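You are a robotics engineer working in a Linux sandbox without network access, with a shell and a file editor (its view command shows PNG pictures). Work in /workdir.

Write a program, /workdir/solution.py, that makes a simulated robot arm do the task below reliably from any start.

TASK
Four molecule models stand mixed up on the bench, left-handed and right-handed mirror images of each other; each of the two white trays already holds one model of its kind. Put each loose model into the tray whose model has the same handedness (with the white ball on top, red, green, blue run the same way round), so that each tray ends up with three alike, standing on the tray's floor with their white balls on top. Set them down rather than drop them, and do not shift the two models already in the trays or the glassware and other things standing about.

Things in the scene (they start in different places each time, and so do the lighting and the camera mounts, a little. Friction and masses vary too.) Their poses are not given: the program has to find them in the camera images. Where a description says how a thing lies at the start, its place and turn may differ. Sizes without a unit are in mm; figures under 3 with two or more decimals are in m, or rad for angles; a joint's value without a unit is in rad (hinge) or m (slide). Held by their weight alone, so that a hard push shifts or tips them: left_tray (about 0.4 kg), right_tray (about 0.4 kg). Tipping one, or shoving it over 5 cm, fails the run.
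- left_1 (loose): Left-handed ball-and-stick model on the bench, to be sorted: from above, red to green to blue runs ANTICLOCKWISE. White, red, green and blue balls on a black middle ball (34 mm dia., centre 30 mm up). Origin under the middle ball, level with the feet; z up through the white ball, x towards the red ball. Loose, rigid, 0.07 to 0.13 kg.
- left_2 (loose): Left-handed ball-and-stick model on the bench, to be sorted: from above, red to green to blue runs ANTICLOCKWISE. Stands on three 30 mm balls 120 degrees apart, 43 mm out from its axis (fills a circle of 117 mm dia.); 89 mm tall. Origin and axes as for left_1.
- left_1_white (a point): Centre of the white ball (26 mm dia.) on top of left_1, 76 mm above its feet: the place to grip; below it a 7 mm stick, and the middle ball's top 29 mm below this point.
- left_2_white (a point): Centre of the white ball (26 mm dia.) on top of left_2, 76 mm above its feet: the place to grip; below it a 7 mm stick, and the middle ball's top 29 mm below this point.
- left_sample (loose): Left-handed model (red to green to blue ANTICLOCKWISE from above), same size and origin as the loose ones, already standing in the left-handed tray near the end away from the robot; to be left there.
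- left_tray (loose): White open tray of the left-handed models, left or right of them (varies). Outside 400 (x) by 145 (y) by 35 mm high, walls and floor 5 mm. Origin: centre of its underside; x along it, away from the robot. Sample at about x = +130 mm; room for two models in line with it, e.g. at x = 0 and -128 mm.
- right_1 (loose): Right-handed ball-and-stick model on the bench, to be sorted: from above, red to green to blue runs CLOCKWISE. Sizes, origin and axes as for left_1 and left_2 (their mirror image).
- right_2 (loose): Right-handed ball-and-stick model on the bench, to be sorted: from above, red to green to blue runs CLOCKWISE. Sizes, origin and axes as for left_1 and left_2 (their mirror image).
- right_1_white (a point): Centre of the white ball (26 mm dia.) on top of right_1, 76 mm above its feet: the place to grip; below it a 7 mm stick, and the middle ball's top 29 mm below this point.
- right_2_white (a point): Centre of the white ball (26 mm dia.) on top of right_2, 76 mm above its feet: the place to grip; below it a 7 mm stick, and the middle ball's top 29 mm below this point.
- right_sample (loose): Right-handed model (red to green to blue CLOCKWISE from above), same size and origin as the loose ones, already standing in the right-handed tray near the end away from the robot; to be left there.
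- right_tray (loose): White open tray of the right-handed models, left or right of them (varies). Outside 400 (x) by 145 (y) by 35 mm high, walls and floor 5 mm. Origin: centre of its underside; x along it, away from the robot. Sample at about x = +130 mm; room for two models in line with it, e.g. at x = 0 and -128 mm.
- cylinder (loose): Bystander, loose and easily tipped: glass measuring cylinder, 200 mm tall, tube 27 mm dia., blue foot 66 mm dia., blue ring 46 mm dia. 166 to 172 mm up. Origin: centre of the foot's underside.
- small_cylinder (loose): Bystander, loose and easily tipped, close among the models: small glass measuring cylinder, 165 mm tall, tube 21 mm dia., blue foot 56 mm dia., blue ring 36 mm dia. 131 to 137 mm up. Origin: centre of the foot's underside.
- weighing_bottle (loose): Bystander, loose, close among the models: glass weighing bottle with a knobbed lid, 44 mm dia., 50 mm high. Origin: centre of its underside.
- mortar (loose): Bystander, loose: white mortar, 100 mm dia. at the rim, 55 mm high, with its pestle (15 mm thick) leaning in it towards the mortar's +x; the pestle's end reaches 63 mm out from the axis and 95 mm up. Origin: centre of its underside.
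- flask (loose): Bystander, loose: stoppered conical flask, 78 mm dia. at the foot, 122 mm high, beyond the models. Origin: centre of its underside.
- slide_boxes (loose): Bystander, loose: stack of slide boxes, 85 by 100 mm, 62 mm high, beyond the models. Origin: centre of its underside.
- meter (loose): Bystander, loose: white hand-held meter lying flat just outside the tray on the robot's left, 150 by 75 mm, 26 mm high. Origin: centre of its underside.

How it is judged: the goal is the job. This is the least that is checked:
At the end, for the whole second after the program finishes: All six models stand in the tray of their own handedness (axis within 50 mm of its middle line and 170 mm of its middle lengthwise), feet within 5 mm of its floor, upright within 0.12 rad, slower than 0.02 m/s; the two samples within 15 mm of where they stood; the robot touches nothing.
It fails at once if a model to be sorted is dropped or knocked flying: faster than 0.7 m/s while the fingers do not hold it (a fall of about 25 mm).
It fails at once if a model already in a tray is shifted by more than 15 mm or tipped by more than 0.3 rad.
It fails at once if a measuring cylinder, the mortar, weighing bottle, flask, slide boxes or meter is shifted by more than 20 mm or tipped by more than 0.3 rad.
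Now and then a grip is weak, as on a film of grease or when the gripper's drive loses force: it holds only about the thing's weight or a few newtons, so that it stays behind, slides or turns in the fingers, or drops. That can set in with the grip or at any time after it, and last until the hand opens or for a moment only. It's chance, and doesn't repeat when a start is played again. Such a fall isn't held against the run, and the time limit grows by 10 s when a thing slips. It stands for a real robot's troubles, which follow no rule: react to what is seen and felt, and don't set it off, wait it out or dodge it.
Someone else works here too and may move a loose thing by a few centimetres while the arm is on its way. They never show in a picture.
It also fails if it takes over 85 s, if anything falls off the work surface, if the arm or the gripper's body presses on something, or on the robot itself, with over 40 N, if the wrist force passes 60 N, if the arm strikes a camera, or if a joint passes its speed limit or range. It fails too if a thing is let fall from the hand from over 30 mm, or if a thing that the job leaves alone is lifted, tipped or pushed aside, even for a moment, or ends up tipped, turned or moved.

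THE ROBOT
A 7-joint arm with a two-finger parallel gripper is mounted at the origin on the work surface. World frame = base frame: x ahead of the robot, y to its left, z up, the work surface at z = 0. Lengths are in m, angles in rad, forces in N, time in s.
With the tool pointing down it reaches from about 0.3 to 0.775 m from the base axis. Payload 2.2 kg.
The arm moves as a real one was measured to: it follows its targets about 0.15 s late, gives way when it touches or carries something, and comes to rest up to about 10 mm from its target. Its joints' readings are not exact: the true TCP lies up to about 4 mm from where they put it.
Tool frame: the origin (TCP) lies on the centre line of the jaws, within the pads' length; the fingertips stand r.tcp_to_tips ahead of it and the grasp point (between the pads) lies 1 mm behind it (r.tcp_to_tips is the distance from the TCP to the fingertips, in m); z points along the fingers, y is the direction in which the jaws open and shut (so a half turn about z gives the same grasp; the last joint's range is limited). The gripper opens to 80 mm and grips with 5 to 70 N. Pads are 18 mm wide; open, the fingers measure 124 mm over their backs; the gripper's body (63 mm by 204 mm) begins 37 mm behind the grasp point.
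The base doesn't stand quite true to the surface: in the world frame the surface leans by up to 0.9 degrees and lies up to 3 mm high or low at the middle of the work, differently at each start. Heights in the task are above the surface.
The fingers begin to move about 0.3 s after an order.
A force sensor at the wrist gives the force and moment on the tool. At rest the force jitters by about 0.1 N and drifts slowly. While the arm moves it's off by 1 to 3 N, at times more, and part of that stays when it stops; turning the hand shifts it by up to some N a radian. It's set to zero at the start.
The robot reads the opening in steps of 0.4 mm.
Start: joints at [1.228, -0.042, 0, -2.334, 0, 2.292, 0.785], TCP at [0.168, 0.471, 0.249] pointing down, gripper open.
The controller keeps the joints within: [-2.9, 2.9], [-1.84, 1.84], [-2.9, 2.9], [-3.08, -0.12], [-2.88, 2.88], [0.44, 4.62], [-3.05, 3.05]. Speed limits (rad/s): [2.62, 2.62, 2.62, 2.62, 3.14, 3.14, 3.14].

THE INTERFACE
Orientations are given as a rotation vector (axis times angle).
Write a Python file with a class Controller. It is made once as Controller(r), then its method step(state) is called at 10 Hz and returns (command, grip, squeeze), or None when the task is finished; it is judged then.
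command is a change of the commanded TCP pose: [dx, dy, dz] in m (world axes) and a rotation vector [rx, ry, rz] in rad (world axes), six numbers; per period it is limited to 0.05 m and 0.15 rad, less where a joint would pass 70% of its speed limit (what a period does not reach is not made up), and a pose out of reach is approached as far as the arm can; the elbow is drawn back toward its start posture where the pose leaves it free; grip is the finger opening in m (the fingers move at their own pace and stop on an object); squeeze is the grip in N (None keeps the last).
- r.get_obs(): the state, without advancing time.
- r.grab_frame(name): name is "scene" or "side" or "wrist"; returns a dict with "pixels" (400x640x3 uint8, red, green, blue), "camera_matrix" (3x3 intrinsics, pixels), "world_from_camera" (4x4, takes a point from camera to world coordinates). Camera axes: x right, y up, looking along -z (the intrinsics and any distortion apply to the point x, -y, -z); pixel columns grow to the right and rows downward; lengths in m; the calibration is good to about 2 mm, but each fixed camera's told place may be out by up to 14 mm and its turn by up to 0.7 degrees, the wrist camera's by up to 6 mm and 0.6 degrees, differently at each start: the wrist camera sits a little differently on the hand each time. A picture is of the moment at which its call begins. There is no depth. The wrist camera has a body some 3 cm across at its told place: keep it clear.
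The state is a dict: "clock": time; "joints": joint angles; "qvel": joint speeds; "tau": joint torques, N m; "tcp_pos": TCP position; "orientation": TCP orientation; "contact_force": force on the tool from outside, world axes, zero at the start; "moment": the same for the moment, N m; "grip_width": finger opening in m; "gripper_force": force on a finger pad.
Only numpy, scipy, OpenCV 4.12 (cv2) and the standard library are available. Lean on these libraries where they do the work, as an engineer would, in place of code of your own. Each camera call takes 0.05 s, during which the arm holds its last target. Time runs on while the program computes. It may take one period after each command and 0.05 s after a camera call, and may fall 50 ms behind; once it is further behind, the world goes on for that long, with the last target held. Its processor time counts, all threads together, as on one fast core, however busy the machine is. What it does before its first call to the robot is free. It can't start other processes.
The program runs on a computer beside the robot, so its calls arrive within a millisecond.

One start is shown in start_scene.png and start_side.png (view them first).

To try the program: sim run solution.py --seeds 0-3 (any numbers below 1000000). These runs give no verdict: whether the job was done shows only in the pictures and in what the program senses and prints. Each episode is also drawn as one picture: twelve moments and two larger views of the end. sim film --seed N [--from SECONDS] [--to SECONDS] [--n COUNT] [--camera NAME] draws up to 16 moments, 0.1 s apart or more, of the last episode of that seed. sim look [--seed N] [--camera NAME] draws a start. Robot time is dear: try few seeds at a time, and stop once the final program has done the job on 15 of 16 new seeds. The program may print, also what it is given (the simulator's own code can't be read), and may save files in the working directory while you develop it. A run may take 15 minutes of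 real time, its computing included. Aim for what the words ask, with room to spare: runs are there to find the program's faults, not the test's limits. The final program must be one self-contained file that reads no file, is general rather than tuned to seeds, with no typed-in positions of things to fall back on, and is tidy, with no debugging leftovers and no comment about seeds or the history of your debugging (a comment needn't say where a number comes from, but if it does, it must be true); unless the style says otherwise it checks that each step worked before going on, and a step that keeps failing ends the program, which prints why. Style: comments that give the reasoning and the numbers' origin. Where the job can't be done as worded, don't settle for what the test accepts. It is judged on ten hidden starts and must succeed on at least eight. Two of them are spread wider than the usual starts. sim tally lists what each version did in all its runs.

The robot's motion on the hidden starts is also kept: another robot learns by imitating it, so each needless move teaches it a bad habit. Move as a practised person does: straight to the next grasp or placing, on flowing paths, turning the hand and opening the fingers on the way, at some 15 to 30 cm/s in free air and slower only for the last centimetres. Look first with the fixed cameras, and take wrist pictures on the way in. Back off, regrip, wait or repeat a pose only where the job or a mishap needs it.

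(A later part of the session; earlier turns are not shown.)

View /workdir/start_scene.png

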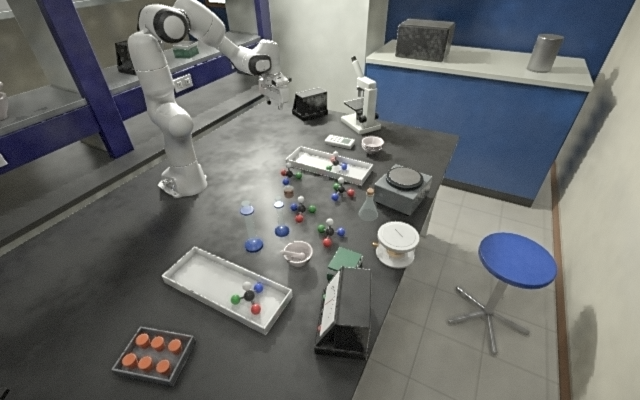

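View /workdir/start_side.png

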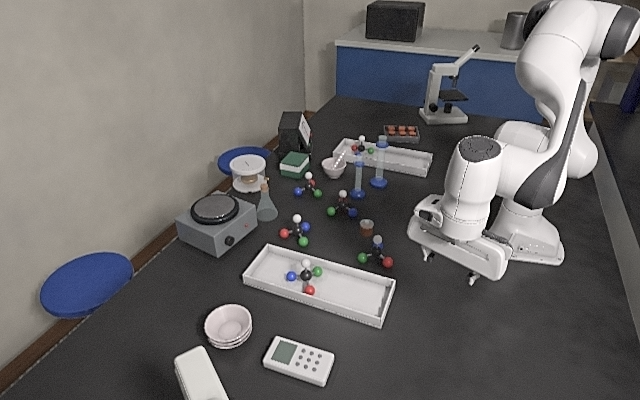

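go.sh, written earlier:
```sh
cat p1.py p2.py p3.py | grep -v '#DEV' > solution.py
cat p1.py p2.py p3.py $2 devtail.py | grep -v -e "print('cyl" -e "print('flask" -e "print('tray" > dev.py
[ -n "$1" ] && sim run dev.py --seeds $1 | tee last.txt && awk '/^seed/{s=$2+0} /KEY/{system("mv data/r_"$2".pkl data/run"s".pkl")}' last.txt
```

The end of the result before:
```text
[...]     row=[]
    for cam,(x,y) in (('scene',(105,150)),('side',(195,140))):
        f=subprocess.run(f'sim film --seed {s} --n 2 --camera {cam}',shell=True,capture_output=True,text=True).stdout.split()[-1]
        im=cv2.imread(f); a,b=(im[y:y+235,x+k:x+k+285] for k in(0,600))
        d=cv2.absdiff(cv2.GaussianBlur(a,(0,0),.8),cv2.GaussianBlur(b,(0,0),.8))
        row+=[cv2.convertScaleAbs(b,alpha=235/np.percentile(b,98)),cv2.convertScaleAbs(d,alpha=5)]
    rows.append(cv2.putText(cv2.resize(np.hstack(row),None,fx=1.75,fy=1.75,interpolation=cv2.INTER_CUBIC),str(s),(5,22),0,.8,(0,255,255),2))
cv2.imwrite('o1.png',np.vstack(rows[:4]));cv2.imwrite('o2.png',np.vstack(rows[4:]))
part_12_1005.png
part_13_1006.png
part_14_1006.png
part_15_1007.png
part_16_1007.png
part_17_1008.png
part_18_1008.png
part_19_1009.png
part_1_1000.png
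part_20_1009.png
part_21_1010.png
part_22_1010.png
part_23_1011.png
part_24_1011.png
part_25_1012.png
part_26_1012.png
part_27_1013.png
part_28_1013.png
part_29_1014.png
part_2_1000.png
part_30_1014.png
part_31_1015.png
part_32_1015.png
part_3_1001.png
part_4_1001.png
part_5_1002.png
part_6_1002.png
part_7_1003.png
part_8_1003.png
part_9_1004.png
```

```bash
cd /workdir && sim tally --help 2>&1 | head -20; sim tally | head -8; sim film --seed 1009 --from 20.2 --to 22.0 --n 16 --camera side; sim film --seed 1015 --from 3.6 --to 5.4 --n 16 --camera side
```

```bash
cd /workdir && grep -n "slipped" solution.py; sed -n '/^class Controller/,$p' solution.py
```

```text
usage: sim tally [-h] [program]

positional arguments:
  program

options:
  -h, --help  show this help message and exit
versions 1-3: 49 runs
version 4, dev.py: 1 runs, on seeds 6; peak wrist force 0 N, highest fall 0 mm, largest shift of a thing to be left alone 0 mm
version 5, dev.py: 1 runs, on seeds 6; peak wrist force 11 N, highest fall 0 mm, largest shift of a thing to be left alone 0 mm
version 6, dev.py: 1 runs, on seeds 20; peak wrist force 3 N, highest fall 0 mm, largest shift of a thing to be left alone 0 mm
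version 7, dev.py: 1 runs, on seeds 6; peak wrist force 8 N, highest fall 1 mm, largest shift of a thing to be left alone 0 mm
version 8, dev.py: 6 runs, on seeds 0-5; peak wrist force 14 N, highest fall 0 mm, largest shift of a thing to be left alone 0 mm
version 9, dev.py: 3 runs, on seeds 7-9; peak wrist force 60 N, highest fall 104 mm, largest shift of a thing to be left alone 7 mm
version 10, dev.py: 2 runs, on seeds 7-8; peak wrist force 11 N, highest fall 102 mm, largest shift of a thing to be left alone 0 mm
picture: /workdir/pics/part_33_1009.png
picture: /workdir/pics/part_34_1015.png
```

```text
1041:            raise Mishap("it slipped out of the fingers")
class Controller:
    """The job is written as generators that yield one command per tick."""

    def __init__(self, r):
        self.robot = r
        self.state = None
        self.bench = None
        self.camera = None  # the wrist camera's place in the tool frame
        self.mount_error = np.zeros(3)
        self.sent = None  # the last two poses asked for, newest last
        self.lead = self.trim = self.bias = np.zeros(6)
        self.backlog = np.zeros(6)  # what did not fit into the last command
        self.grip, self.squeeze = OPENING, SQUEEZE
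        self.target = None  # the model being fetched or carried
        self.by_foot = False  # whether it is taken by a coloured ball
        self.in_hand = None  # its origin in the tool frame and its yaw less the hand's
        self.view, self.spare_balls = None, []
        self.script = self.run()

    def step(self, state):
        self.state = state
        return next(self.script, None)

    # -- sensing and moving

    @property
    def pose(self):
        return self.sent[1]

    def tool(self):
        return Rotation.from_rotvec(self.state["orientation"])

    def hand_yaw(self):
        return heading(self.tool().apply([1, 0, 0]))

    def gap(self, poses):
        """Room round the tall glassware at each pose, with what the hand now holds."""
        load = []
        if self.in_hand and self.by_foot:
            load = [(np.zeros(2), MODEL_RADIUS)]
        elif self.in_hand:
            # Foot by foot, since a cylinder may stand between two of them.
            load = [(foot, FOOT_RADIUS) for foot in foot_offsets(self.in_hand[1], LEFT)]
            load.append((np.zeros(2), FOOT_REACH - FOOT_RADIUS))
        return glass_gap(poses, self.bench.glass, self.camera, load)

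    def note_hold(self):
        """Remember how the target sits in the hand."""
        model = self.target
        origin = self.tool().inv().apply(np.r_[model.xy, model.z] - self.state["tcp_pos"])
        self.in_hand = origin, model.yaw - self.hand_yaw()

    def look(self):
        """Take a wrist picture into the map."""
        view = self.view = View(self.robot.grab_frame("wrist"), self.mount_error)
        # The fingers and a held model must not be taken for a tray's edges.
        backs = FINGER_CORNER + [0, self.state["grip_width"] / 2 + FINGER_THICKNESS, 0]
        (left, top), (right, _) = view.project(
            self.state["tcp_pos"] + self.tool().apply([backs * [1, -1, 1], backs])).astype(int)
        view.brightness[top - 15:, max(left, 0):right] = np.nan
        held = self.target if self.in_hand else None
        if held:
            origin = self.state["tcp_pos"] + self.tool().apply(self.in_hand[0])
            held.xy, held.z, held.yaw = origin[:2], origin[2], self.hand_yaw() + self.in_hand[1]
            for ball in (*held.feet(), origin + [0, 0, BLACK_HEIGHT]):
                radius = view.K[0, 0] * 1.3 * BLACK_RADIUS / length(ball - view.eye)
                cv2.circle(view.brightness, view.project(ball).astype(int), int(radius), np.nan, -1)
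        self.spare_balls = self.bench.update(view, self.target, held)
        if held:
            self.note_hold()

    def demand(self, move):
        """A move's size as a share of the most that the robot does in one period."""
        arm = jacobian(self.state["joints"], self.state["tcp_pos"])
        joints = np.linalg.pinv(arm, rcond=0.02) @ move
        return max(length(move[:3]) / 0.05, length(move[3:]) / 0.15, *np.abs(joints) / JOINT_STEP)

    def tick(self, pose, then=None, gain=FEEDBACK):
        """Command the next pose (`then` is the one after it, if any) and take a picture.

        Left alone, the joints' friction and unequal lags take the hand up to
        10 mm off its path. A lead makes up for them, so that the hand is due
        one tick behind its targets, and a trim takes out the error that is left.
        """
        due, last, new, later = ((p[:3], orientation(p))
                                 for p in (*self.sent, pose, pose if then is None else then))
        move = twist(*last, *new)
        arm = jacobian(self.state["joints"], self.state["tcp_pos"])
        to_joints = np.linalg.pinv(arm, rcond=0.02)
        lead = arm @ (EXTRA_LAG * (to_joints @ twist(*new, *later))
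                      + FRICTION * np.tanh(to_joints @ move / 0.004))
        error = twist(self.state["tcp_pos"], self.tool(), *due) - self.backlog
        # The trim's slow mean is a lasting offset; the rest is stale some 10 cm further on.
        self.bias = self.bias + 0.1 * (self.trim - self.bias)
        trim = self.bias + (self.trim - self.bias) * np.exp(-length(move[:3]) / 0.1) + gain * error
        command = move + self.backlog + lead - self.lead + trim - self.trim
        allowed = command / max(1, self.demand(command))
        self.sent = self.pose, pose.copy()
        self.lead, self.trim, self.backlog = lead, trim, command - allowed
        yield allowed, self.grip, self.squeeze
        if self.in_hand and self.state["grip_width"] < HELD_WIDTH:
            raise Mishap("it slipped out of the fingers")
        self.look()

    def advance(self, path):
        """Take one tick along a path and return what is left of it. The pace drops
        where a joint could not keep up, and while the hand is off line near the goal."""
        move = twist(self.pose[:3], orientation(self.pose), path[0, :3], orientation(path[0]))
        pace = 0.95 / max(0.95, self.demand(move + self.backlog))
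        if path[0, 2] < min(self.pose[2], path[-1, 2] + 0.06):
            stray = length(self.state["tcp_pos"][:2] - self.sent[0][:2])
            pace = min(pace, np.interp(stray, [0.007, 0.012], [1.0, 0.2]))
        if pace < 1:
            times = np.arange(pace, len(path) + 0.999)
            path = np.column_stack([np.interp(times, np.arange(len(path) + 1), values)
                                    for values in np.vstack([self.pose, path]).T])
            path = path[:1 + np.sum(length(path - path[-1]) > 0.0005)]
        yield from self.tick(*path[:2])
        return path[1:]

    def travel(self, choose_goal, track_goal=None):
        """Move to the pose from choose_goal(), following track_goal(goal) as the
        pictures come in. Plans anew if the path cannot safely be bent to suit."""
        for _ in range(6):
            goal = choose_goal()
            path = plan_path(self.pose, goal, self.gap, self.in_hand is not None,
                             self.bench.height((self.pose[:2] + goal[:2]) / 2))
            if path is None:
                raise Mishap("there is no clear path")
            least_gap = min(0.5 * GLASS_ROOM, self.gap(path).min() - 0.005)
            while True:
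                path = yield from self.advance(path)
                if length(self.state["contact_force"]) > BUMP_FORCE:
                    yield from self.back_off()
                    if not self.in_hand:
                        raise Mishap("the hand ran into something")
                    break
                if not len(path):
                    return
                shift = track_goal(path[-1]) - path[-1] if track_goal else np.zeros_like(goal)
                # The shift is worked in before the fingers come down beside the ball.
                ticks = np.clip(np.sum(path[:, 2] > path[-1, 2] + 0.025), 1, 5)
                path = path + np.outer(np.minimum(np.arange(1, len(path) + 1) / ticks, 1), shift)
                if length(shift[:2]) > 0.012 * ticks or self.gap(path).min() < least_gap:
                    break
        raise Mishap("the goal keeps moving")

    def glide(self, change, duration):
        """A short straight move where there is nothing to steer round."""
        times = np.arange(1, np.ceil(duration / TICK) + 1) * TICK
        path = self.pose + np.outer(ease(times, duration), change)
        while len(path):
            path = yield from self.advance(path)

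    def back_off(self):
        """Stop pushing, then rise clear."""
        yield from self.tick(np.r_[self.state["tcp_pos"], self.pose[3:]], gain=0.0)
        yield from self.glide([0, 0, 0.05, 0, 0], 0.75)

    def work_fingers(self, opening, done):
        """Hold still, without trimming against the contact, until done(width)."""
        self.grip = opening
        for _ in range(10):
            if done(self.state["grip_width"]):
                return
            yield from self.tick(self.pose, gain=0.0)
        raise Mishap("the fingers stopped short")

    # -- picking

    def best_yaw(self, points, from_yaw):
        """Of the poses at points(yaws), the one clear of the glass with the least
        turning. A half turn is worth it once the gap is down to about 15 mm."""
        yaws = from_yaw + steps(5.5, 0.05)
        poses = np.column_stack([np.broadcast_to(points(yaws), (len(yaws), 3)), yaws, 0 * yaws])
        cost = crowding(self.gap(poses)) + 0.007 * np.abs(yaws - from_yaw)
        return poses[np.argmin(np.where(yaw_allowed(poses), cost, np.inf))]

    def grasp_point(self):
        model = self.target
        point = (model.raised_foot if self.by_foot else model.white()) - [0, 0, GRASP_DEPTH]
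        # For a white ball lying on the bench: keep the fingertips off it.
        point[2] = max(point[2], self.bench.floor(model) + 0.015)
        return point

    def hemmed_in(self):
        """Whether the target lies so that the hand, coming down for its white ball,
        could meet a tray or the low clutter that it normally stays above."""
        model = self.target
        if model.axis is None or model.white()[2] > model.raised_foot[2]:
            return False
        # The body's footprint, 15 mm further out for the lean.
        body = grid(steps(BODY_HALF[0], 0.015) + 0.015, steps(BODY_HALF[1], 0.015))
        footprint = model.white()[:2] + turned(body, heading(model.axis))
        return self.bench.free_radius(footprint, model).min() < 0.01

    def grasp_pose(self):
        axis = self.target.axis
        if axis is None or self.by_foot:
            return self.best_yaw(lambda yaws: self.grasp_point(), self.pose[3])
        # The jaws go square to the plane of the tilt, so that the model can swing
        # upright between them. The hand leans the model's way, enough for its body
        # to clear the raised foot; the camera goes on the high side if it can.
        lean = min(np.arccos(axis[2]), MAX_LEAN)
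        poses = np.array([[*self.grasp_point(), heading(axis) + k * np.pi, lean * (-1.0) ** k]
                          for k in range(-2, 3)])
        cost = crowding(self.gap(poses)) + 0.03 * poses[:, 4]
        return poses[np.argmin(np.where(yaw_allowed(poses), cost, np.inf))]

    def pick(self):
        """Go to the target, steering by the wrist pictures, and grip it."""
        model = self.target
        self.by_foot = self.hemmed_in()
        diameter = 2 * FOOT_RADIUS if self.by_foot else WHITE_DIAMETER

        def choose():
            pose = self.grasp_pose()
            if self.gap(pose) < 0.003:
                raise Mishap("the glassware leaves no room for the hand")
            return pose

        def track(goal):
            to_go = self.pose - goal
            if 0.01 < to_go[2] < 0.06 and length(to_go[:2]) < 0.02 and model.unseen_for > 2:
                raise Mishap("it is not where it was")
            return np.r_[self.grasp_point(), goal[3:]]

        yield from self.travel(choose, track)
        for _ in range(8):
            miss = self.grasp_point() - self.state["tcp_pos"]
            if length(miss[:2]) > 0.012 or length(self.state["contact_force"]) > BUMP_FORCE:
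                yield from self.back_off()
                raise Mishap("the fingers did not come down beside the ball")
            if length(miss[:2]) < 0.0035 and abs(miss[2]) < 0.010:
                break
            yield from self.tick(np.r_[self.grasp_point(), self.pose[3:]])
        # The pads reach the ball after four ticks; the arm settles meanwhile.
        self.grip = 0.0
        self.squeeze = SQUEEZE if model.axis is None or self.by_foot else LIGHT_SQUEEZE
        for _ in range(3):
            yield from self.tick(self.pose)
        yield from self.work_fingers(0.0, lambda width: width < diameter + 0.002)
        if self.state["grip_width"] < HELD_WIDTH:
            raise Mishap("the fingers missed the ball")
        self.note_hold()

    def lay_in_the_open(self):
        """Carry a fallen model to the nearest stretch of bench that is bare for 18 cm
        all round: 15 for the hand at the white ball, 3 for rocking as it is let go."""
        spots = grid(np.arange(0.06, REACH[1], 0.02), steps(0.5, 0.02))
        spots = spots[(length(spots) > REACH[0] + 0.1) & (length(spots) < REACH[1] - 0.15)]
        room = np.minimum(self.bench.free_radius(spots, self.target), 0.18)
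        spot = spots[np.argmax(room - 0.04 * length(spots - self.pose[:2]))]
        # The white ball is turned to point half sideways, half away from the base:
        # leaning towards the base would stretch the wrist into its singularity.
        yaw = self.pose[3] + heading(spot) - 1.0 - heading(self.target.axis)
        middle = heading(spot) + 0.785  # of joint 7's range
        yaw = middle + np.angle(np.exp(1j * (yaw - middle)))
        # The model is a regular tetrahedron: any top ball is about as high as the white one.
        point = np.r_[spot, self.bench.height(spot) + WHITE_HEIGHT + 2 * TOUCH_ZONE]
        yield from self.travel(lambda: self.best_yaw(lambda yaws: point, yaw))
        yield from self.set_down()

    def stand_up(self):
        """Draw a fallen model's white ball up over its middle. In the light
        grip the model swings down until it hangs feet first."""
        model = self.target
        standing = self.bench.floor(model) + WHITE_HEIGHT
        hanging = np.r_[model.xy, max(standing, self.pose[2]) + 0.04, self.pose[3], 0.0]
        yield from self.glide(hanging - self.pose, 1.8)
        for _ in range(3):
            yield from self.tick(self.pose)
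        model.xy, model.z = self.state["tcp_pos"][:2], self.state["tcp_pos"][2] - WHITE_HEIGHT
        yaw = hanging_yaw(self.view, self.spare_balls, model)
        if yaw is None:
            raise Mishap("it does not hang upright")
        model.yaw, model.axis, model.lost = yaw, None, False
        self.squeeze = SQUEEZE
        self.note_hold()

    def recover(self):
        """Open the hand and find the target again, whichever way up it is."""
        model = self.target
        if self.in_hand and self.state["grip_width"] >= HELD_WIDTH:
            raise GiveUp("the model in the hand cannot be brought to its tray")
        # One that stayed behind is still standing; one that fell may have tumbled.
        model.lost = model.lost or model.unseen_for > 0 or model.z > self.bench.floor(model) + 0.012
        self.in_hand, self.grip = None, OPENING
        yield from self.tick(self.pose)
        if model.lost or model.unseen_for > 0:
            yield from self.search()
            if self.bench.is_sorted(model) and self.one_more():
                tray = self.bench.tray_for(model)
                _, room, _ = free_spots(self.occupied(tray, None), np.radians(range(0, 120, 10)), False)
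                model.in_the_way = room.max(initial=0) < 0.7 * TRAY_ROOM
        yield from self.work_fingers(OPENING, lambda width: width > OPENING - 0.02)

    def search(self):
        """Look from nearly overhead, where no ball hides another, then more widely."""
        self.target.lost, site = True, self.target.xy
        for z, ahead in ((0.24, 0.01), (0.33, 0.04), (0.33, -0.06), (0.33, 0.13)):
            yield from self.travel(lambda: self.best_yaw(
                lambda yaws: at_height(site - turned([ahead, 0], yaws), z), self.pose[3]))
            if self.bench.find_lost(self.view, self.spare_balls, self.target):
                return
        raise GiveUp("a model is nowhere to be seen")

    # -- placing

    def occupied(self, tray, ignore):
        """Spots (x, y, yaw in the tray's frame) of the models in a tray."""
        return np.array([[*tray.local(m.xy), m.yaw - tray.yaw] for m in self.bench.models
                         if m is tray.sample or m is not ignore and tray.holds(m)])

    def one_more(self):
        """Whether another model has yet to go into the target's tray."""
        return any(m.hand == self.target.hand and m is not self.target for m in self.unsorted())

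    def poses_over(self, tray, xy, yaw):
        """Hand poses that hold the model just over the tray's floor at xy."""
        origin, xy = self.in_hand[0], tray.world(xy)
        z = self.bench.height(xy.mean(0)) + TRAY_WALL + origin[2] + TOUCH_ZONE
        return np.column_stack([at_height(xy - turned(origin[:2] * [1, -1], yaw), z), yaw, 0 * yaw])

    def place(self):
        """Set the held model down in its tray. The sample may stand up to 10 cm nearer
        the middle than described, so models are turned to nest rather than put in slots."""
        model, tray = self.target, self.bench.tray_for(self.target)
        one_more, model.in_the_way = self.one_more(), False
        spot = reserved = None

        def choose():
            nonlocal spot, reserved
            now = self.pose[3]
            unturned = now + self.in_hand[1] - tray.yaw
            spots, room, others = free_spots(
                self.occupied(tray, model), unturned + np.radians(np.arange(-60, 60, 10)), one_more)
            if not len(spots):
                raise GiveUp("there is no room left in the tray")
            # A third of a turn more or less gives the same footprint.
            poses = np.array([self.poses_over(tray, spots[:, :2], now + spots[:, 2] - unturned + third)
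                              for third in np.radians([0, -120, 120])])
            # Room comes first; spare room between models, turning and travel break ties.
            spare = np.minimum(spacing(spots, self.occupied(tray, model)).min(1), 2 * TRAY_ROOM)
            cost = (-np.minimum(room, TRAY_ROOM) + 0.5 * crowding(self.gap(poses)) - 0.03 * spare
                    + 0.004 * np.abs(poses[..., 3] - now)
                    + 0.005 * length(poses[..., :2] - self.pose[:2]))
            third, i = np.unravel_index(np.argmin(np.where(yaw_allowed(poses), cost, np.inf)),
                                        cost.shape)
            spot, reserved = spots[i], others[[i]] if one_more else np.empty((0, 3))
            return poses[third, i]

        def track(goal):
            """Keep the model in the middle of its room as the tray is seen better."""
            nonlocal spot
            shifts = grid(steps(0.004, 0.001), steps(0.003, 0.001), [0.0])
            room = tray_room(spot + shifts, np.vstack([self.occupied(tray, model), reserved]))
            yaw = goal[3:4]
            if self.pose[2] - goal[2] > TRAY_HEIGHT:
                shortfall = (np.maximum(TRAY_ROOM + 0.005 - room, 0) ** 2).sum(1)
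                spot = spot + shifts[np.argmin(shortfall + 0.002 * length(shifts))]
                # Make up for any turn of the model in the fingers.
                turn = np.angle(np.exp(3j * (tray.yaw + spot[2] - self.in_hand[1] - yaw))) / 3
                yaw = yaw + np.clip(turn, -0.1, 0.1)
            return self.poses_over(tray, spot[None, :2], yaw)[0]

        yield from self.travel(choose, track)
        yield from self.set_down()
        if model.unseen_for > 2 or not self.bench.is_sorted(model):
            raise Mishap("it is not seen to stand on the tray's floor")

    def set_down(self):
        """Creep down until the floor takes the model, and let go."""
        base, creep = self.state["contact_force"][2], np.array([0, 0, CREEP * TICK, 0, 0])
        for _ in range(round((TOUCH_ZONE + 0.03) / (CREEP * TICK))):
            yield from self.tick(self.pose - creep, self.pose - 2 * creep, FEEDBACK / 2)
            if self.state["contact_force"][2] - base > TOUCH_FORCE:
                break
            # In a light or weak grip the ball slides up the pads before the wrist feels much.
            if self.state["tcp_pos"][2] < self.bench.floor(self.target) + WHITE_HEIGHT - 0.010:
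                break
        else:
            raise Mishap("no floor was felt")
        # Take the pressure off again: the arm gives about 1 mm for 2 N, and is 1.5 mm behind.
        relief = np.clip((self.state["contact_force"][2] - base) / 2000, 0, 0.003) + 0.0015
        self.in_hand, self.grip = None, OPENING
        yield from self.tick(self.pose + [0, 0, relief, 0, 0], gain=0.0)
        yield from self.work_fingers(OPENING, lambda width: width > 2 * FOOT_RADIUS)

    # -- the job

    def unsorted(self):
        samples = [tray.sample for tray in self.bench.trays]
        return [m for m in self.bench.models if m not in samples and not self.bench.is_sorted(m)]

    def next_model(self):
        """The first model of the round trip with the least travel and turning."""
        def effort(order):
            stops, yaws = [self.pose[:2]], [self.pose[3]]
            for model in order:
                stops += [model.xy, self.bench.tray_for(model).xy]
                yaws.append(self.best_yaw(lambda _: model.white(), yaws[-1])[3])
            legs = length(np.diff(stops, axis=0))
            # A radian counts as 10 cm. Short carries go first: they clear the way.
            return legs.sum() + 0.1 * np.abs(np.diff(yaws)).sum() + 0.05 * legs[1]

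        if self.target in self.unsorted():  # after a mishap the hand is already there
            return self.target
        return min(permutations(self.unsorted()), key=effort)[0]

    def start_up(self):
        frame = self.robot.grab_frame("wrist")
        self.mount_error = wrist_mount_error(frame, self.state)
        self.camera = self.tool().inv().apply(
            np.asarray(frame["world_from_camera"])[:3, 3] - self.state["tcp_pos"])
        self.sent = (np.r_[self.state["tcp_pos"], self.hand_yaw(), 0.0],) * 2
        for _ in range(3):
            found = survey([View(self.robot.grab_frame(name)) for name in ("scene", "side")])
            if found:
                self.bench = Bench(*found)
                return
        raise GiveUp("the fixed cameras do not show six models, two trays and two cylinders")

    def sort_target(self):
        yield from self.pick()
        if self.by_foot:
            yield from self.lay_in_the_open()
            yield from self.recover()
            if self.hemmed_in():
                raise Mishap("it still lies too close to other things")
            yield from self.pick()
        if self.target.axis is not None:
            yield from self.stand_up()
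        yield from self.place()

    def run(self):
        try:
            self.start_up()
            failures = Counter()
            while self.unsorted():
                self.target = self.next_model()
                try:
                    yield from self.sort_target()
                except Mishap as mishap:
                    print(f"{self.state['clock']:.1f} s, trouble with a model: {mishap}")
                    failures[self.target] += 1
                    if failures[self.target] == ATTEMPTS:
                        raise GiveUp(f"{ATTEMPTS} attempts at one model failed")
                    yield from self.recover()
                if not self.unsorted():
                    # The pictures on the way up are the last check of the tray.
                    yield from self.glide([0, 0, max(PARKING_HEIGHT - self.pose[2], 0), 0, 0], 0.9)
            print("All models stand in their trays.")
        except (GiveUp, Mishap) as reason:
            print("Stopped:", reason)
```

View /workdir/pics/part_33_1009.png

View /workdir/pics/part_34_1015.png

```bash
cd /workdir && md5sum solution.py; grep -n "SQUEEZE =" -B3 solution.py; sim tally solution.py | tail -5
```

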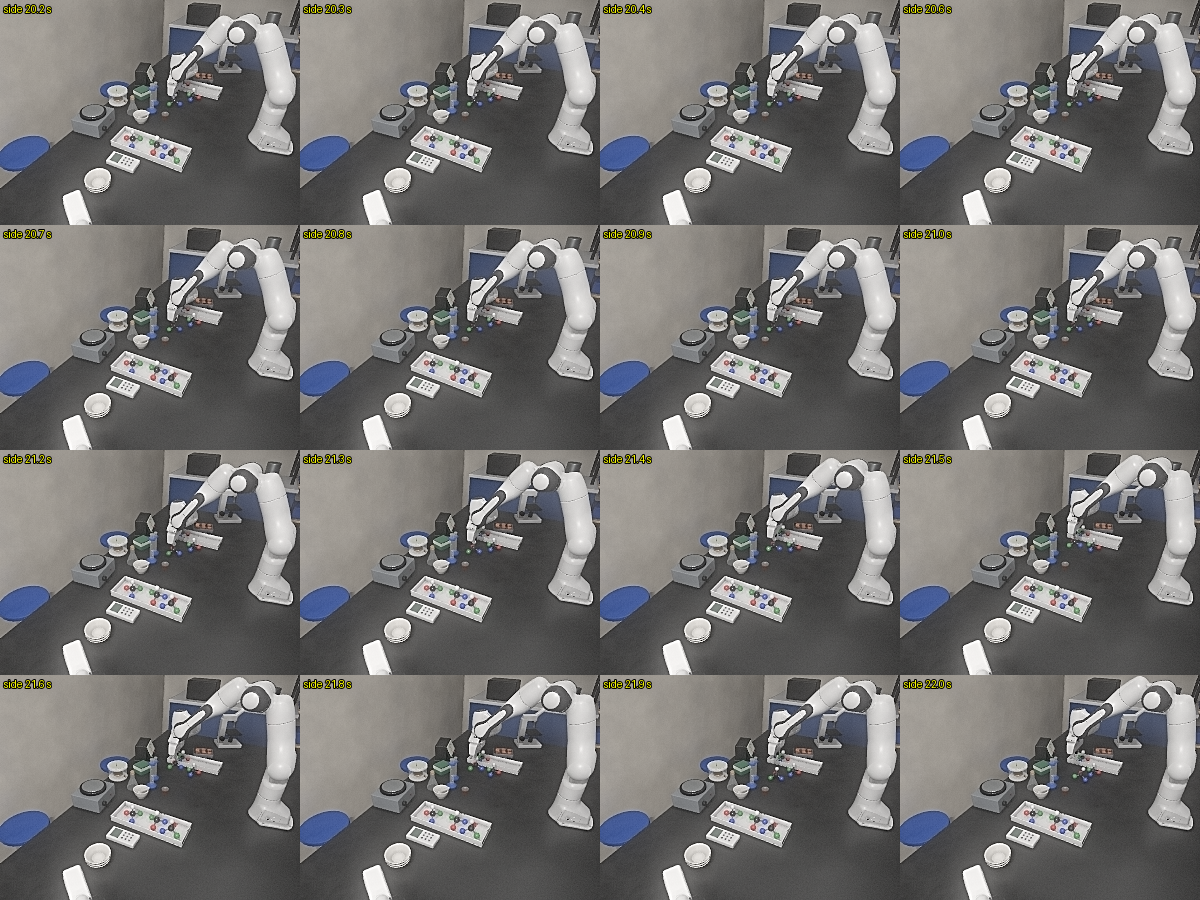

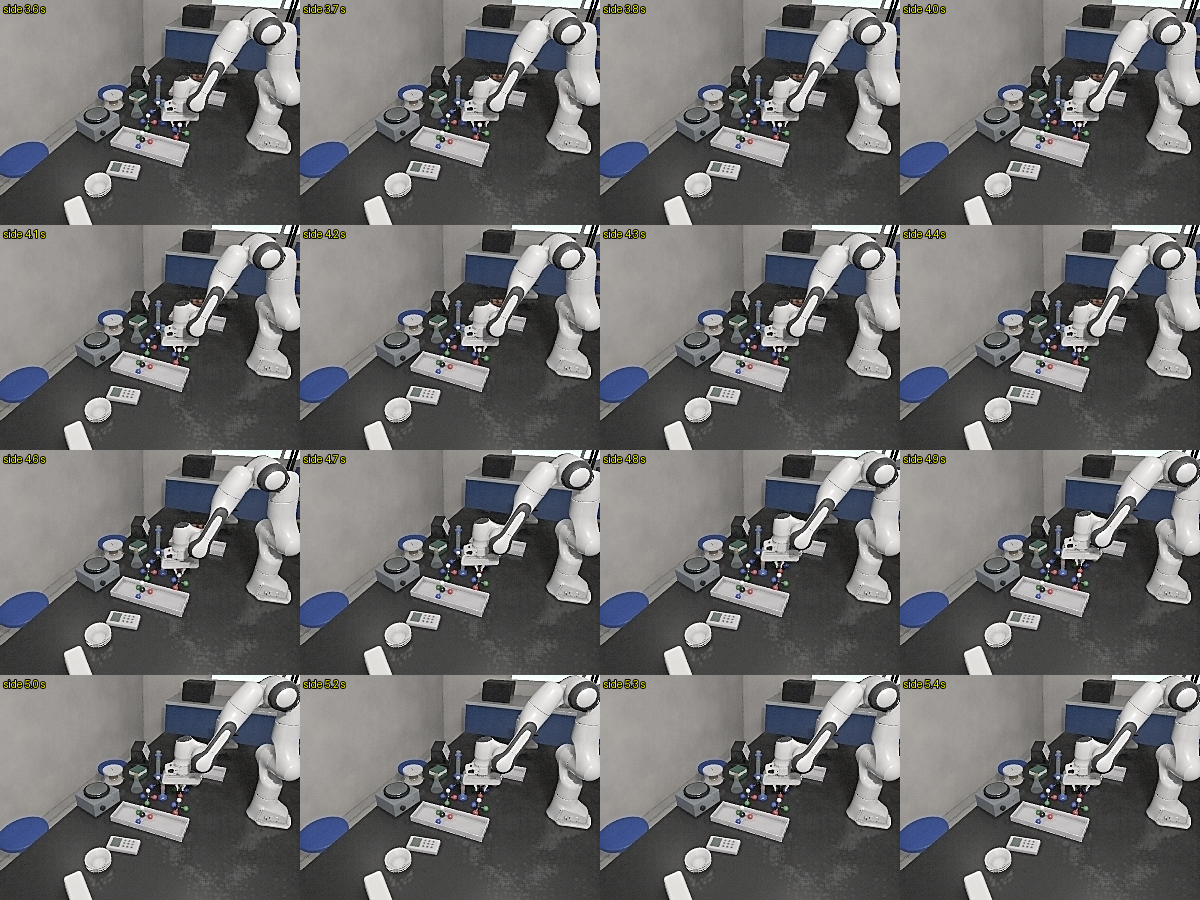

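```text
4799e68d4f2ae9316392d65a4d4a1126  solution.py
51-
52-# Gripping. The opening leaves 13 mm either side of the white ball, yet keeps
53-# the fingers inside the circle that the model fills.
54:OPENING, SQUEEZE = 0.052, 30.0
55-FINGERS_HALF = np.array([0.011, OPENING / 2 + FINGER_THICKNESS])
56-GRASP_DEPTH = 0.002  # TCP below the ball's centre: 1 mm to the grasp point, 1 mm for sliding
57-HELD_WIDTH = 0.021  # the gripped ball reads 24.6 mm; below this it is on its way out
58:LIGHT_SQUEEZE = 5.0  # the least there is: the model's weight turns the ball in the pads
version 11, dev.py: 4 runs, on seeds 35-38; peak wrist force 15 N, highest fall 0 mm, largest shift of a thing to be left alone 0 mm
version 12, dev.py: 3 runs, on seeds 10-12; peak wrist force 60 N, highest fall 115 mm, largest shift of a thing to be left alone 0 mm
version 13, dev.py: 2 runs, on seeds 11-12; peak wrist force 10 N, highest fall 104 mm, largest shift of a thing to be left alone 0 mm
version 14, dev.py: 1 runs, on seeds 4; peak wrist force 11 N, highest fall 0 mm, largest shift of a thing to be left alone 0 mm
version 15, solution.py as it stands: 16 runs, on seeds 1000-1015; peak wrist force 14 N, highest fall 55 mm, largest shift of a thing to be left alone 0 mm
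```

```bash
cd /workdir && cat > zoom.py <<'E'
import cv2,sys,subprocess,numpy as np
s,t0,cam,x,y=sys.argv[1],float(sys.argv[2]),sys.argv[3],int(sys.argv[4]),int(sys.argv[5])
T=[]
for k in range(6):
    a=t0+.2*k
    f=subprocess.run(f'sim film --seed {s} --from {a:.2f} --to {a+.1:.2f} --n 2 --camera {cam}',shell=True,capture_output=True,text=True).stdout.split()[-1]
    im=cv2.imread(f)
    for j in (0,1):
        c=im[y:y+130,x+600*j:x+600*j+130]
        if c.size==0: c=np.zeros((130,130,3),np.uint8)
        T.append(cv2.putText(cv2.resize(c,None,fx=3.4,fy=3.4,interpolation=cv2.INTER_CUBIC),f'{a+.1*j:.1f}',(5,22),0,.8,(0,255,255),2))
cv2.imwrite('o1.png',np.vstack([np.hstack(T[i:i+4]) for i in (0,4,8)]))
E
python3 zoom.py 1009 21.0 side 295 110
```

View /workdir/o1.png

```bash
cd /workdir && sed -n 1,135p solution.py; cat go.sh h_drop.py lg.py; grep -n "#DEV" p*.py; ls data | head -80
```

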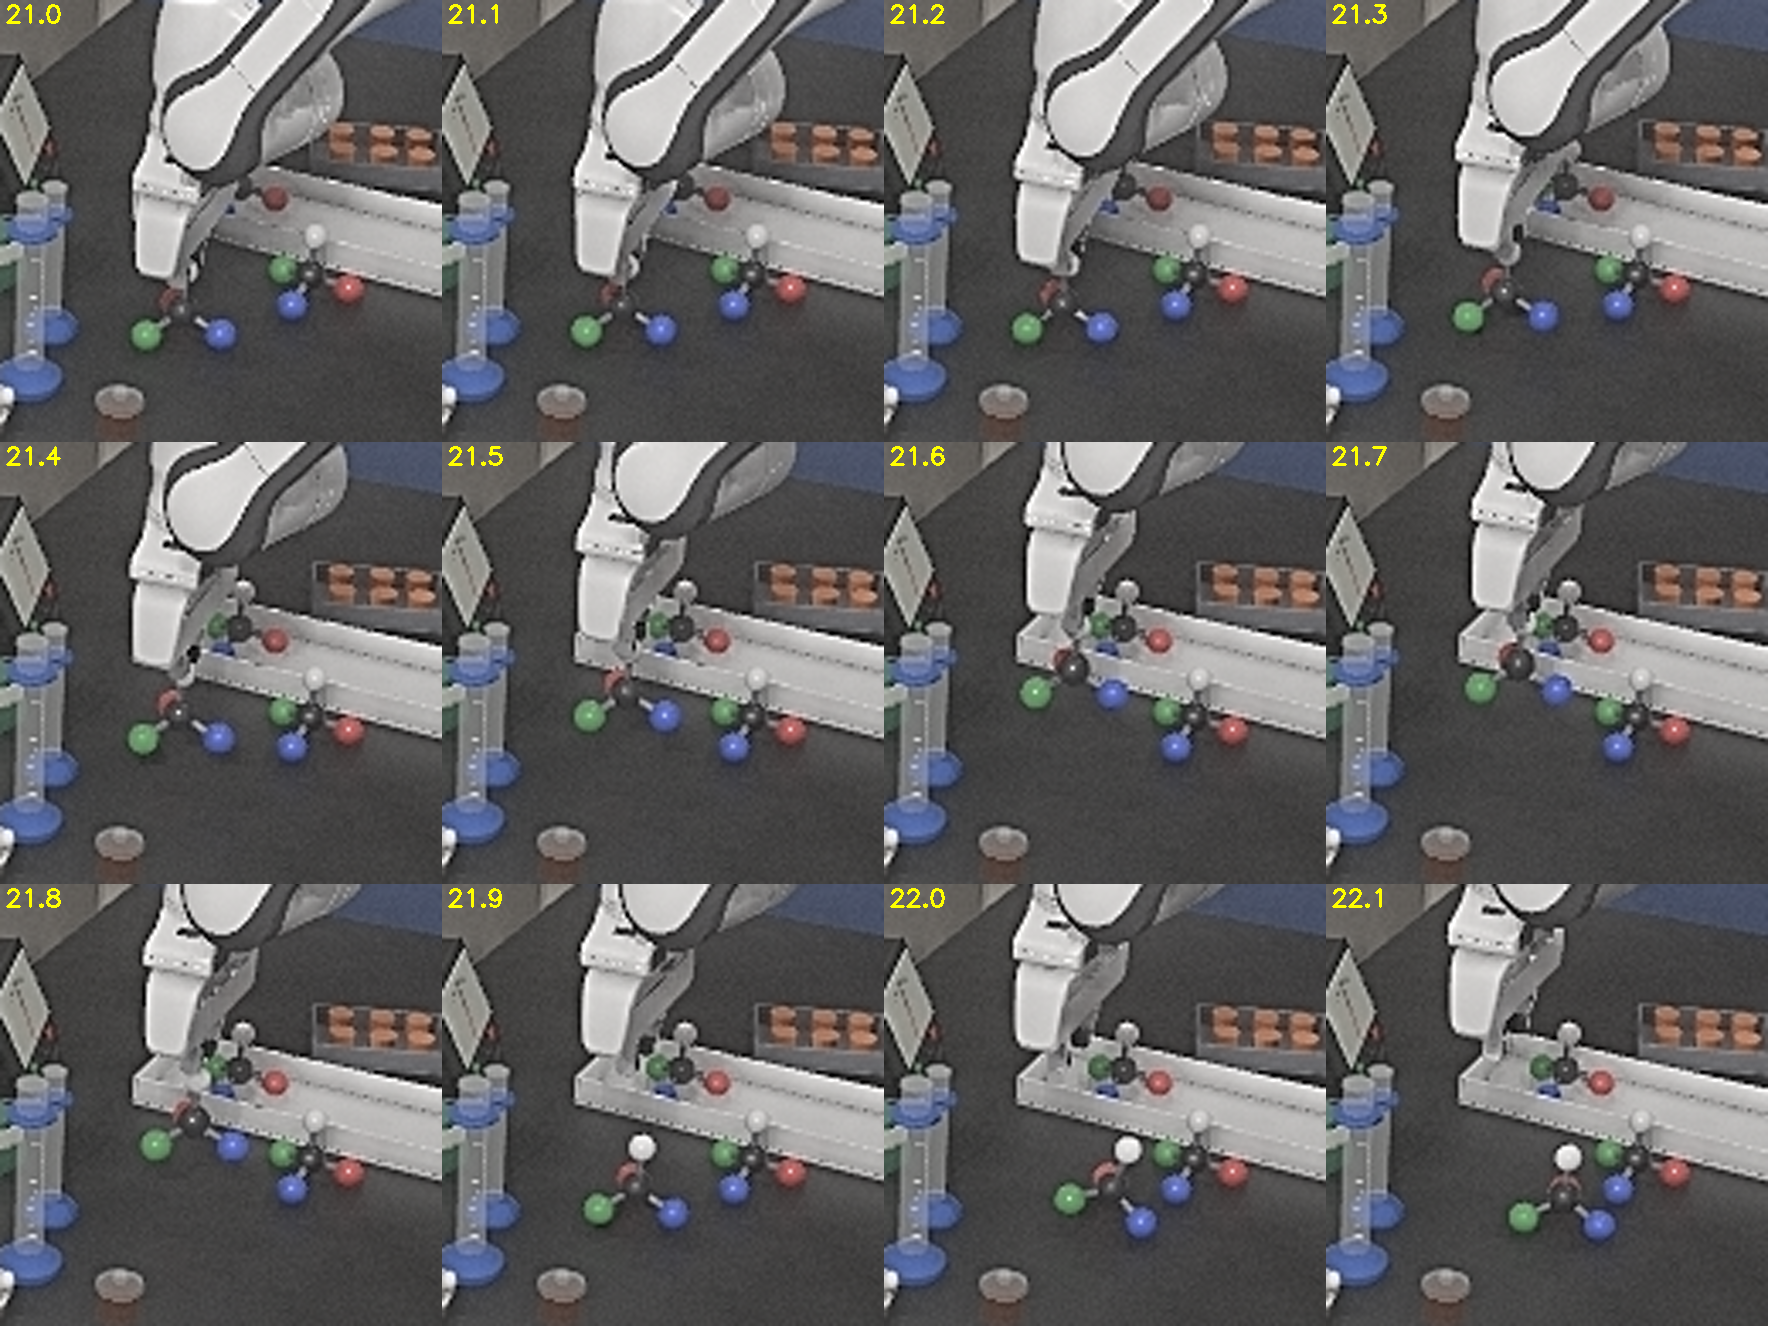

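```text
"""Sort four ball-and-stick models into the trays of their own handedness.

The two fixed cameras give a first map, good to a centimetre or two. The wrist
camera, calibrated against the fingertips, sharpens that map while the arm
travels and notices things that have been moved. Each model is gripped from
above by its white ball, carried over the low clutter and round or over the
tall glassware, and lowered until the wrist feels the tray's floor.

Units are m, rad, N and s. A hand pose is (x, y, z, yaw, lean): yaw is the
heading of the tool's x axis, the side that carries the wrist camera, and lean
tips the hand from upright towards that side (only for a model that has fallen).
"""
from collections import Counter
from dataclasses import dataclass, replace
from itertools import chain, combinations, permutations, product

import cv2
import numpy as np
from scipy.optimize import least_squares
from scipy.spatial.distance import cdist
from scipy.spatial.transform import Rotation

cv2.setNumThreads(1)  # processor time is charged for all threads together

# Sizes from the task description.
RED, GREEN, BLUE = range(3)
LEFT, RIGHT = 1, -1  # sense of red -> green -> blue seen from above
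FOOT_RADIUS, FOOT_REACH = 0.015, 0.043
FOOT_SPACING = FOOT_REACH * np.sqrt(3)
MODEL_RADIUS = FOOT_REACH + FOOT_RADIUS
BLACK_HEIGHT, BLACK_RADIUS = 0.030, 0.017
WHITE_HEIGHT, WHITE_DIAMETER = 0.076, 0.026
TRAY_HALF = np.array([0.200, 0.0725])
TRAY_HEIGHT, TRAY_WALL = 0.035, 0.005
SAMPLE_X = 0.130
# Cylinders: foot radius, ring radius, ring height, overall height.
CYLINDERS = ((0.033, 0.023, 0.169, 0.200), (0.028, 0.018, 0.134, 0.165))
FLASK_HEIGHT = 0.122
BODY_HALF, BODY_ABOVE_TCP = np.array([0.0315, 0.102]), 0.038
FINGER_THICKNESS = 0.022  # 124 mm over the backs at an opening of 80
CAMERA_RADIUS = 0.02  # a body 3 cm across, to its corners

# Sizes that are not given and had to be estimated. The wrist's radius of about
# 50 mm counts as 41: it stays above the rings, beside tubes some 9 mm slimmer.
WRIST_RADIUS, WRIST_ABOVE_TCP = 0.041, 0.10
STOPPER_RADIUS, STOPPER_HEIGHT = 0.014, 0.112
CYLINDER_FOOT_EDGE = 0.005  # height of the outline of a cylinder's foot
# Tool-frame corner where a finger's white metal meets its dark pad, y counted
# from the pad's face: the mean over 24 wrist pictures with different mounts.
FINGER_CORNER = np.array([0.0054, 0.0111, 0.008])

# Gripping. The opening leaves 13 mm either side of the white ball, yet keeps
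# the fingers inside the circle that the model fills.
OPENING, SQUEEZE = 0.052, 30.0
FINGERS_HALF = np.array([0.011, OPENING / 2 + FINGER_THICKNESS])
GRASP_DEPTH = 0.002  # TCP below the ball's centre: 1 mm to the grasp point, 1 mm for sliding
HELD_WIDTH = 0.021  # the gripped ball reads 24.6 mm; below this it is on its way out
LIGHT_SQUEEZE = 5.0  # the least there is: the model's weight turns the ball in the pads
MAX_LEAN = 0.4  # clears a lying model's raised foot, with the body still 35 mm off the bench
ATTEMPTS = 5  # per model
TOUCH_FORCE = 2.5  # above the sensor's wander at creeping speed
BUMP_FORCE = 15.0  # in free air the sensor reads up to about 6 N
TOUCH_ZONE = 0.005  # the creep begins this far over the expected floor

# Motion. A tick is one control period plus one wrist picture.
TICK = 0.15
# Per joint, rounded from a fit to logged motion: lag beyond one tick (in ticks)
# and the angle by which friction holds it back.
EXTRA_LAG = np.array([0.05, 0.33, 0.0, 0.35, 0.25, 0.7, 0.25])
FRICTION = np.array([0.001, 0.0045, 0.002, 0.003, 0.014, 0.014, 0.012])
# The Franka arm's modified Denavit-Hartenberg table: a, d, alpha in quarter turns.
LINKS = ((0, 0.333, 0), (0, 0, -1), (0, 0.316, 1), (0.0825, 0, 1),
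         (-0.0825, 0.384, -1), (0, 0, 1), (0.088, 0, 1))
FEEDBACK = 0.35  # share of the position error made up per tick; modest because of the lag
SPEED, LIFT_SPEED, CREEP, TURN_SPEED = 0.26, 0.20, 0.02, 0.8
# The robot allows 70 % of each joint's speed limit; 10 % is left for its elbow control.
JOINT_STEP = 0.6 * 0.1 * np.array([2.62, 2.62, 2.62, 2.62, 3.14, 3.14, 3.14])
RAMP_TIME = 0.55
REACH = (0.31, 0.75)  # a little inside the stated 0.3 to 0.775

# Clearances. Apart from the tall glassware nothing is higher than the pestle's
# 95 mm. Paths stay above that, except within a funnel over either end.
# A funnel is (lift above gripping height, leeway sideways); above it all is free.
FUNNEL_LOADED = ((0.0, 0.05, 0.09, 0.118), (0.002, 0.003, 0.010, 0.035))
FUNNEL_EMPTY = ((0.0, 0.035, 0.055, 0.07), (0.002, 0.003, 0.012, 0.035))
CARRY_LIFT = 0.13  # feet 35 mm over the pestle
EMPTY_LIFT = 0.11  # high enough for the wrist camera to see the next model early
PARKING_HEIGHT = 0.15  # fingertips about 45 mm over the white balls
GLASS_ROOM = 0.035  # wanted round tall glassware; the arm strays 10 to 15 mm at speed
TRAY_ROOM = 0.018  # wanted round a model; the tray's width allows 15 to 20 mm

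# Top-view raster for the fixed cameras. It covers all the arm can reach ahead
# of it, at about the size of one of their pixels on the bench.
CELL = 0.003
MAP_ORIGIN, MAP_SHAPE = np.array([0.0, -0.69]), (310, 460)


# ---------------------------------------------------------------- geometry

def turned(xy, angle):
    """Plane vectors (..., 2) turned anticlockwise; broadcasts over angle."""
    xy = np.asarray(xy, float)
    c, s = np.cos(angle), np.sin(angle)
    return np.stack([c * xy[..., 0] - s * xy[..., 1],
                     s * xy[..., 0] + c * xy[..., 1]], -1)


def length(v):
    return np.sqrt(np.einsum("...i,...i", v, v))  # quicker than norm on many short vectors


def unit(v):
    return v / length(v)[..., None]


def heading(v):
    return np.arctan2(v[..., 1], v[..., 0])


def at_height(xy, z):
    return np.concatenate([xy, np.broadcast_to(z, xy.shape[:-1])[..., None]], -1)


def grid(*axes):
    """Every combination of the given values, one per row."""
    return np.stack(np.meshgrid(*axes, indexing="ij"), -1).reshape(-1, len(axes))


def foot_offsets(yaw, hand):
    """Red, green and blue ball relative to the axis of an upright model."""
    return turned([FOOT_REACH, 0.0], yaw + hand * 2 * np.pi / 3 * np.arange(3))


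def orientation(pose):
    return Rotation.from_euler("xyz", [np.pi, pose[4], pose[3]])
cat p1.py p2.py p3.py | grep -v '#DEV' > solution.py
cat p1.py p2.py p3.py $2 devtail.py | grep -v -e "print('cyl" -e "print('flask" -e "print('tray" > dev.py
[ -n "$1" ] && sim run dev.py --seeds $1 | tee last.txt && awk '/^seed/{s=$2+0} /KEY/{system("mv data/r_"$2".pkl data/run"s".pkl")}' last.txt

class Controller(Controller):
    n=0; until=-1; last=None
    def step(s,st):
        o=super().step(st)
        if o is None: return o
        if s.in_hand and s.target is not s.last:
            tr=s.bench.tray_for(s.target); y=abs(tr.local(st['tcp_pos'][:2])[1])
            if [y<.30 and st["tcp_pos"][2]>.19, False][s.n]:
                s.n+=1; s.last=s.target; s.until=st['clock']+.1; print('DROP',st['clock'])
        return (o[0],.04,o[2]) if st['clock']<s.until else o
import pickle,sys,numpy as np
np.set_printoptions(precision=1,suppress=True,linewidth=250)
def load(s):
    f=open(f'data/run{s}.pkl','rb');L=[]
    while 1:
        try:L.append(pickle.load(f))
        except Exception: return L
if __name__=='__main__':
  for l in load(sys.argv[1]):
    st=l['st']; due=nx if st['clock'] else l['sent'][0]; nx=l['sent'][0]
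    if not float(sys.argv[2])<=st['clock']<=float(sys.argv[3]): continue
    m=l['M'][l['tgt']]; T=np.array(l['T'][int(st['tcp_pos'][1]>0)])*[1e3,1e3,1e3,1e3,1]
    print(f"{st['clock']:.2f} c{l['cpu']*1e3:.0f}",st['tcp_pos']*1e3,(st['tcp_pos']-due[:3])*1e3,'F%.1f w%.1f'%(st['contact_force'][2],st['grip_width']*1e3),'m',np.r_[m['xy'],m['z']]*1e3,m.get('n'),m['unseen_for'],*(('H',l['in_hand'][0]*1e3,'T',T[:4],T[4],(l['room']*1e3 if l['room'] is not None else '')) if l['in_hand'] else ('G',np.round(np.ravel([g['xy'] for g in l['G'][:2]])*1e3))))
p1.py:314:        model.score = best #DEV
p1.py:339:    print('cyl', [round(b[0],2) for b in best], [round(peak(blank(blank(s.copy(),best[0][1],.05),best[1][1],.05))[0],2) for s in scores]) #DEV
p1.py:352:    print('flask', round(best,2), xy, round(peak(blank(score,xy,.05))[0],2)) #DEV
p1.py:418:    print('tray', tray.xy, round(tray.yaw,3), support, tray.local(sample.xy)) #DEV
p2.py:265:        model.n = len(used) #DEV
p2.py:328:            tray.n = support[0]+support[1]/100 #DEV
p3.py:142:            print(f"{self.state['clock']:.2f} plan", goal, len(path), 'top', path[:,2].max().round(3), 'gap', self.gap(path).min().round(3)) #DEV
p3.py:363:            print('  spot', spots[i], room[i].round(4), reserved, self.occupied(tray, model)[:,0]) #DEV
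p3.py:378:            self.room = room[len(room)//2] #DEV
p3.py:443:            print('  laid', self.state['clock'], self.target.xy, self.target.z, self.target.axis) #DEV
p3.py:465:                    print('  found', self.state['clock'], self.target.xy, self.target.z, self.target.axis) #DEV
f0.pkl
f1.pkl
f10.pkl
f11.pkl
f12.pkl
f13.pkl
f14.pkl
f15.pkl
f16.pkl
f17.pkl
f18.pkl
f19.pkl
f2.pkl
f20.pkl
f21.pkl
f22.pkl
f23.pkl
f24.pkl
f25.pkl
f26.pkl
f27.pkl
f28.pkl
f29.pkl
f3.pkl
f30.pkl
f31.pkl
f32.pkl
f33.pkl
f34.pkl
f35.pkl
f36.pkl
f37.pkl
f38.pkl
f39.pkl
f4.pkl
f40.pkl
f41.pkl
f42.pkl
f43.pkl
f44.pkl
f45.pkl
f46.pkl
f47.pkl
f5.pkl
f6.pkl
f7.pkl
f8.pkl
f9.pkl
probe.pkl
run0.pkl
run1.pkl
run10.pkl
run11.pkl
run12.pkl
run2.pkl
run20.pkl
run3.pkl
run35.pkl
run36.pkl
run37.pkl
run38.pkl
run4.pkl
run5.pkl
run6.pkl
run7.pkl
run8.pkl
run9.pkl
```

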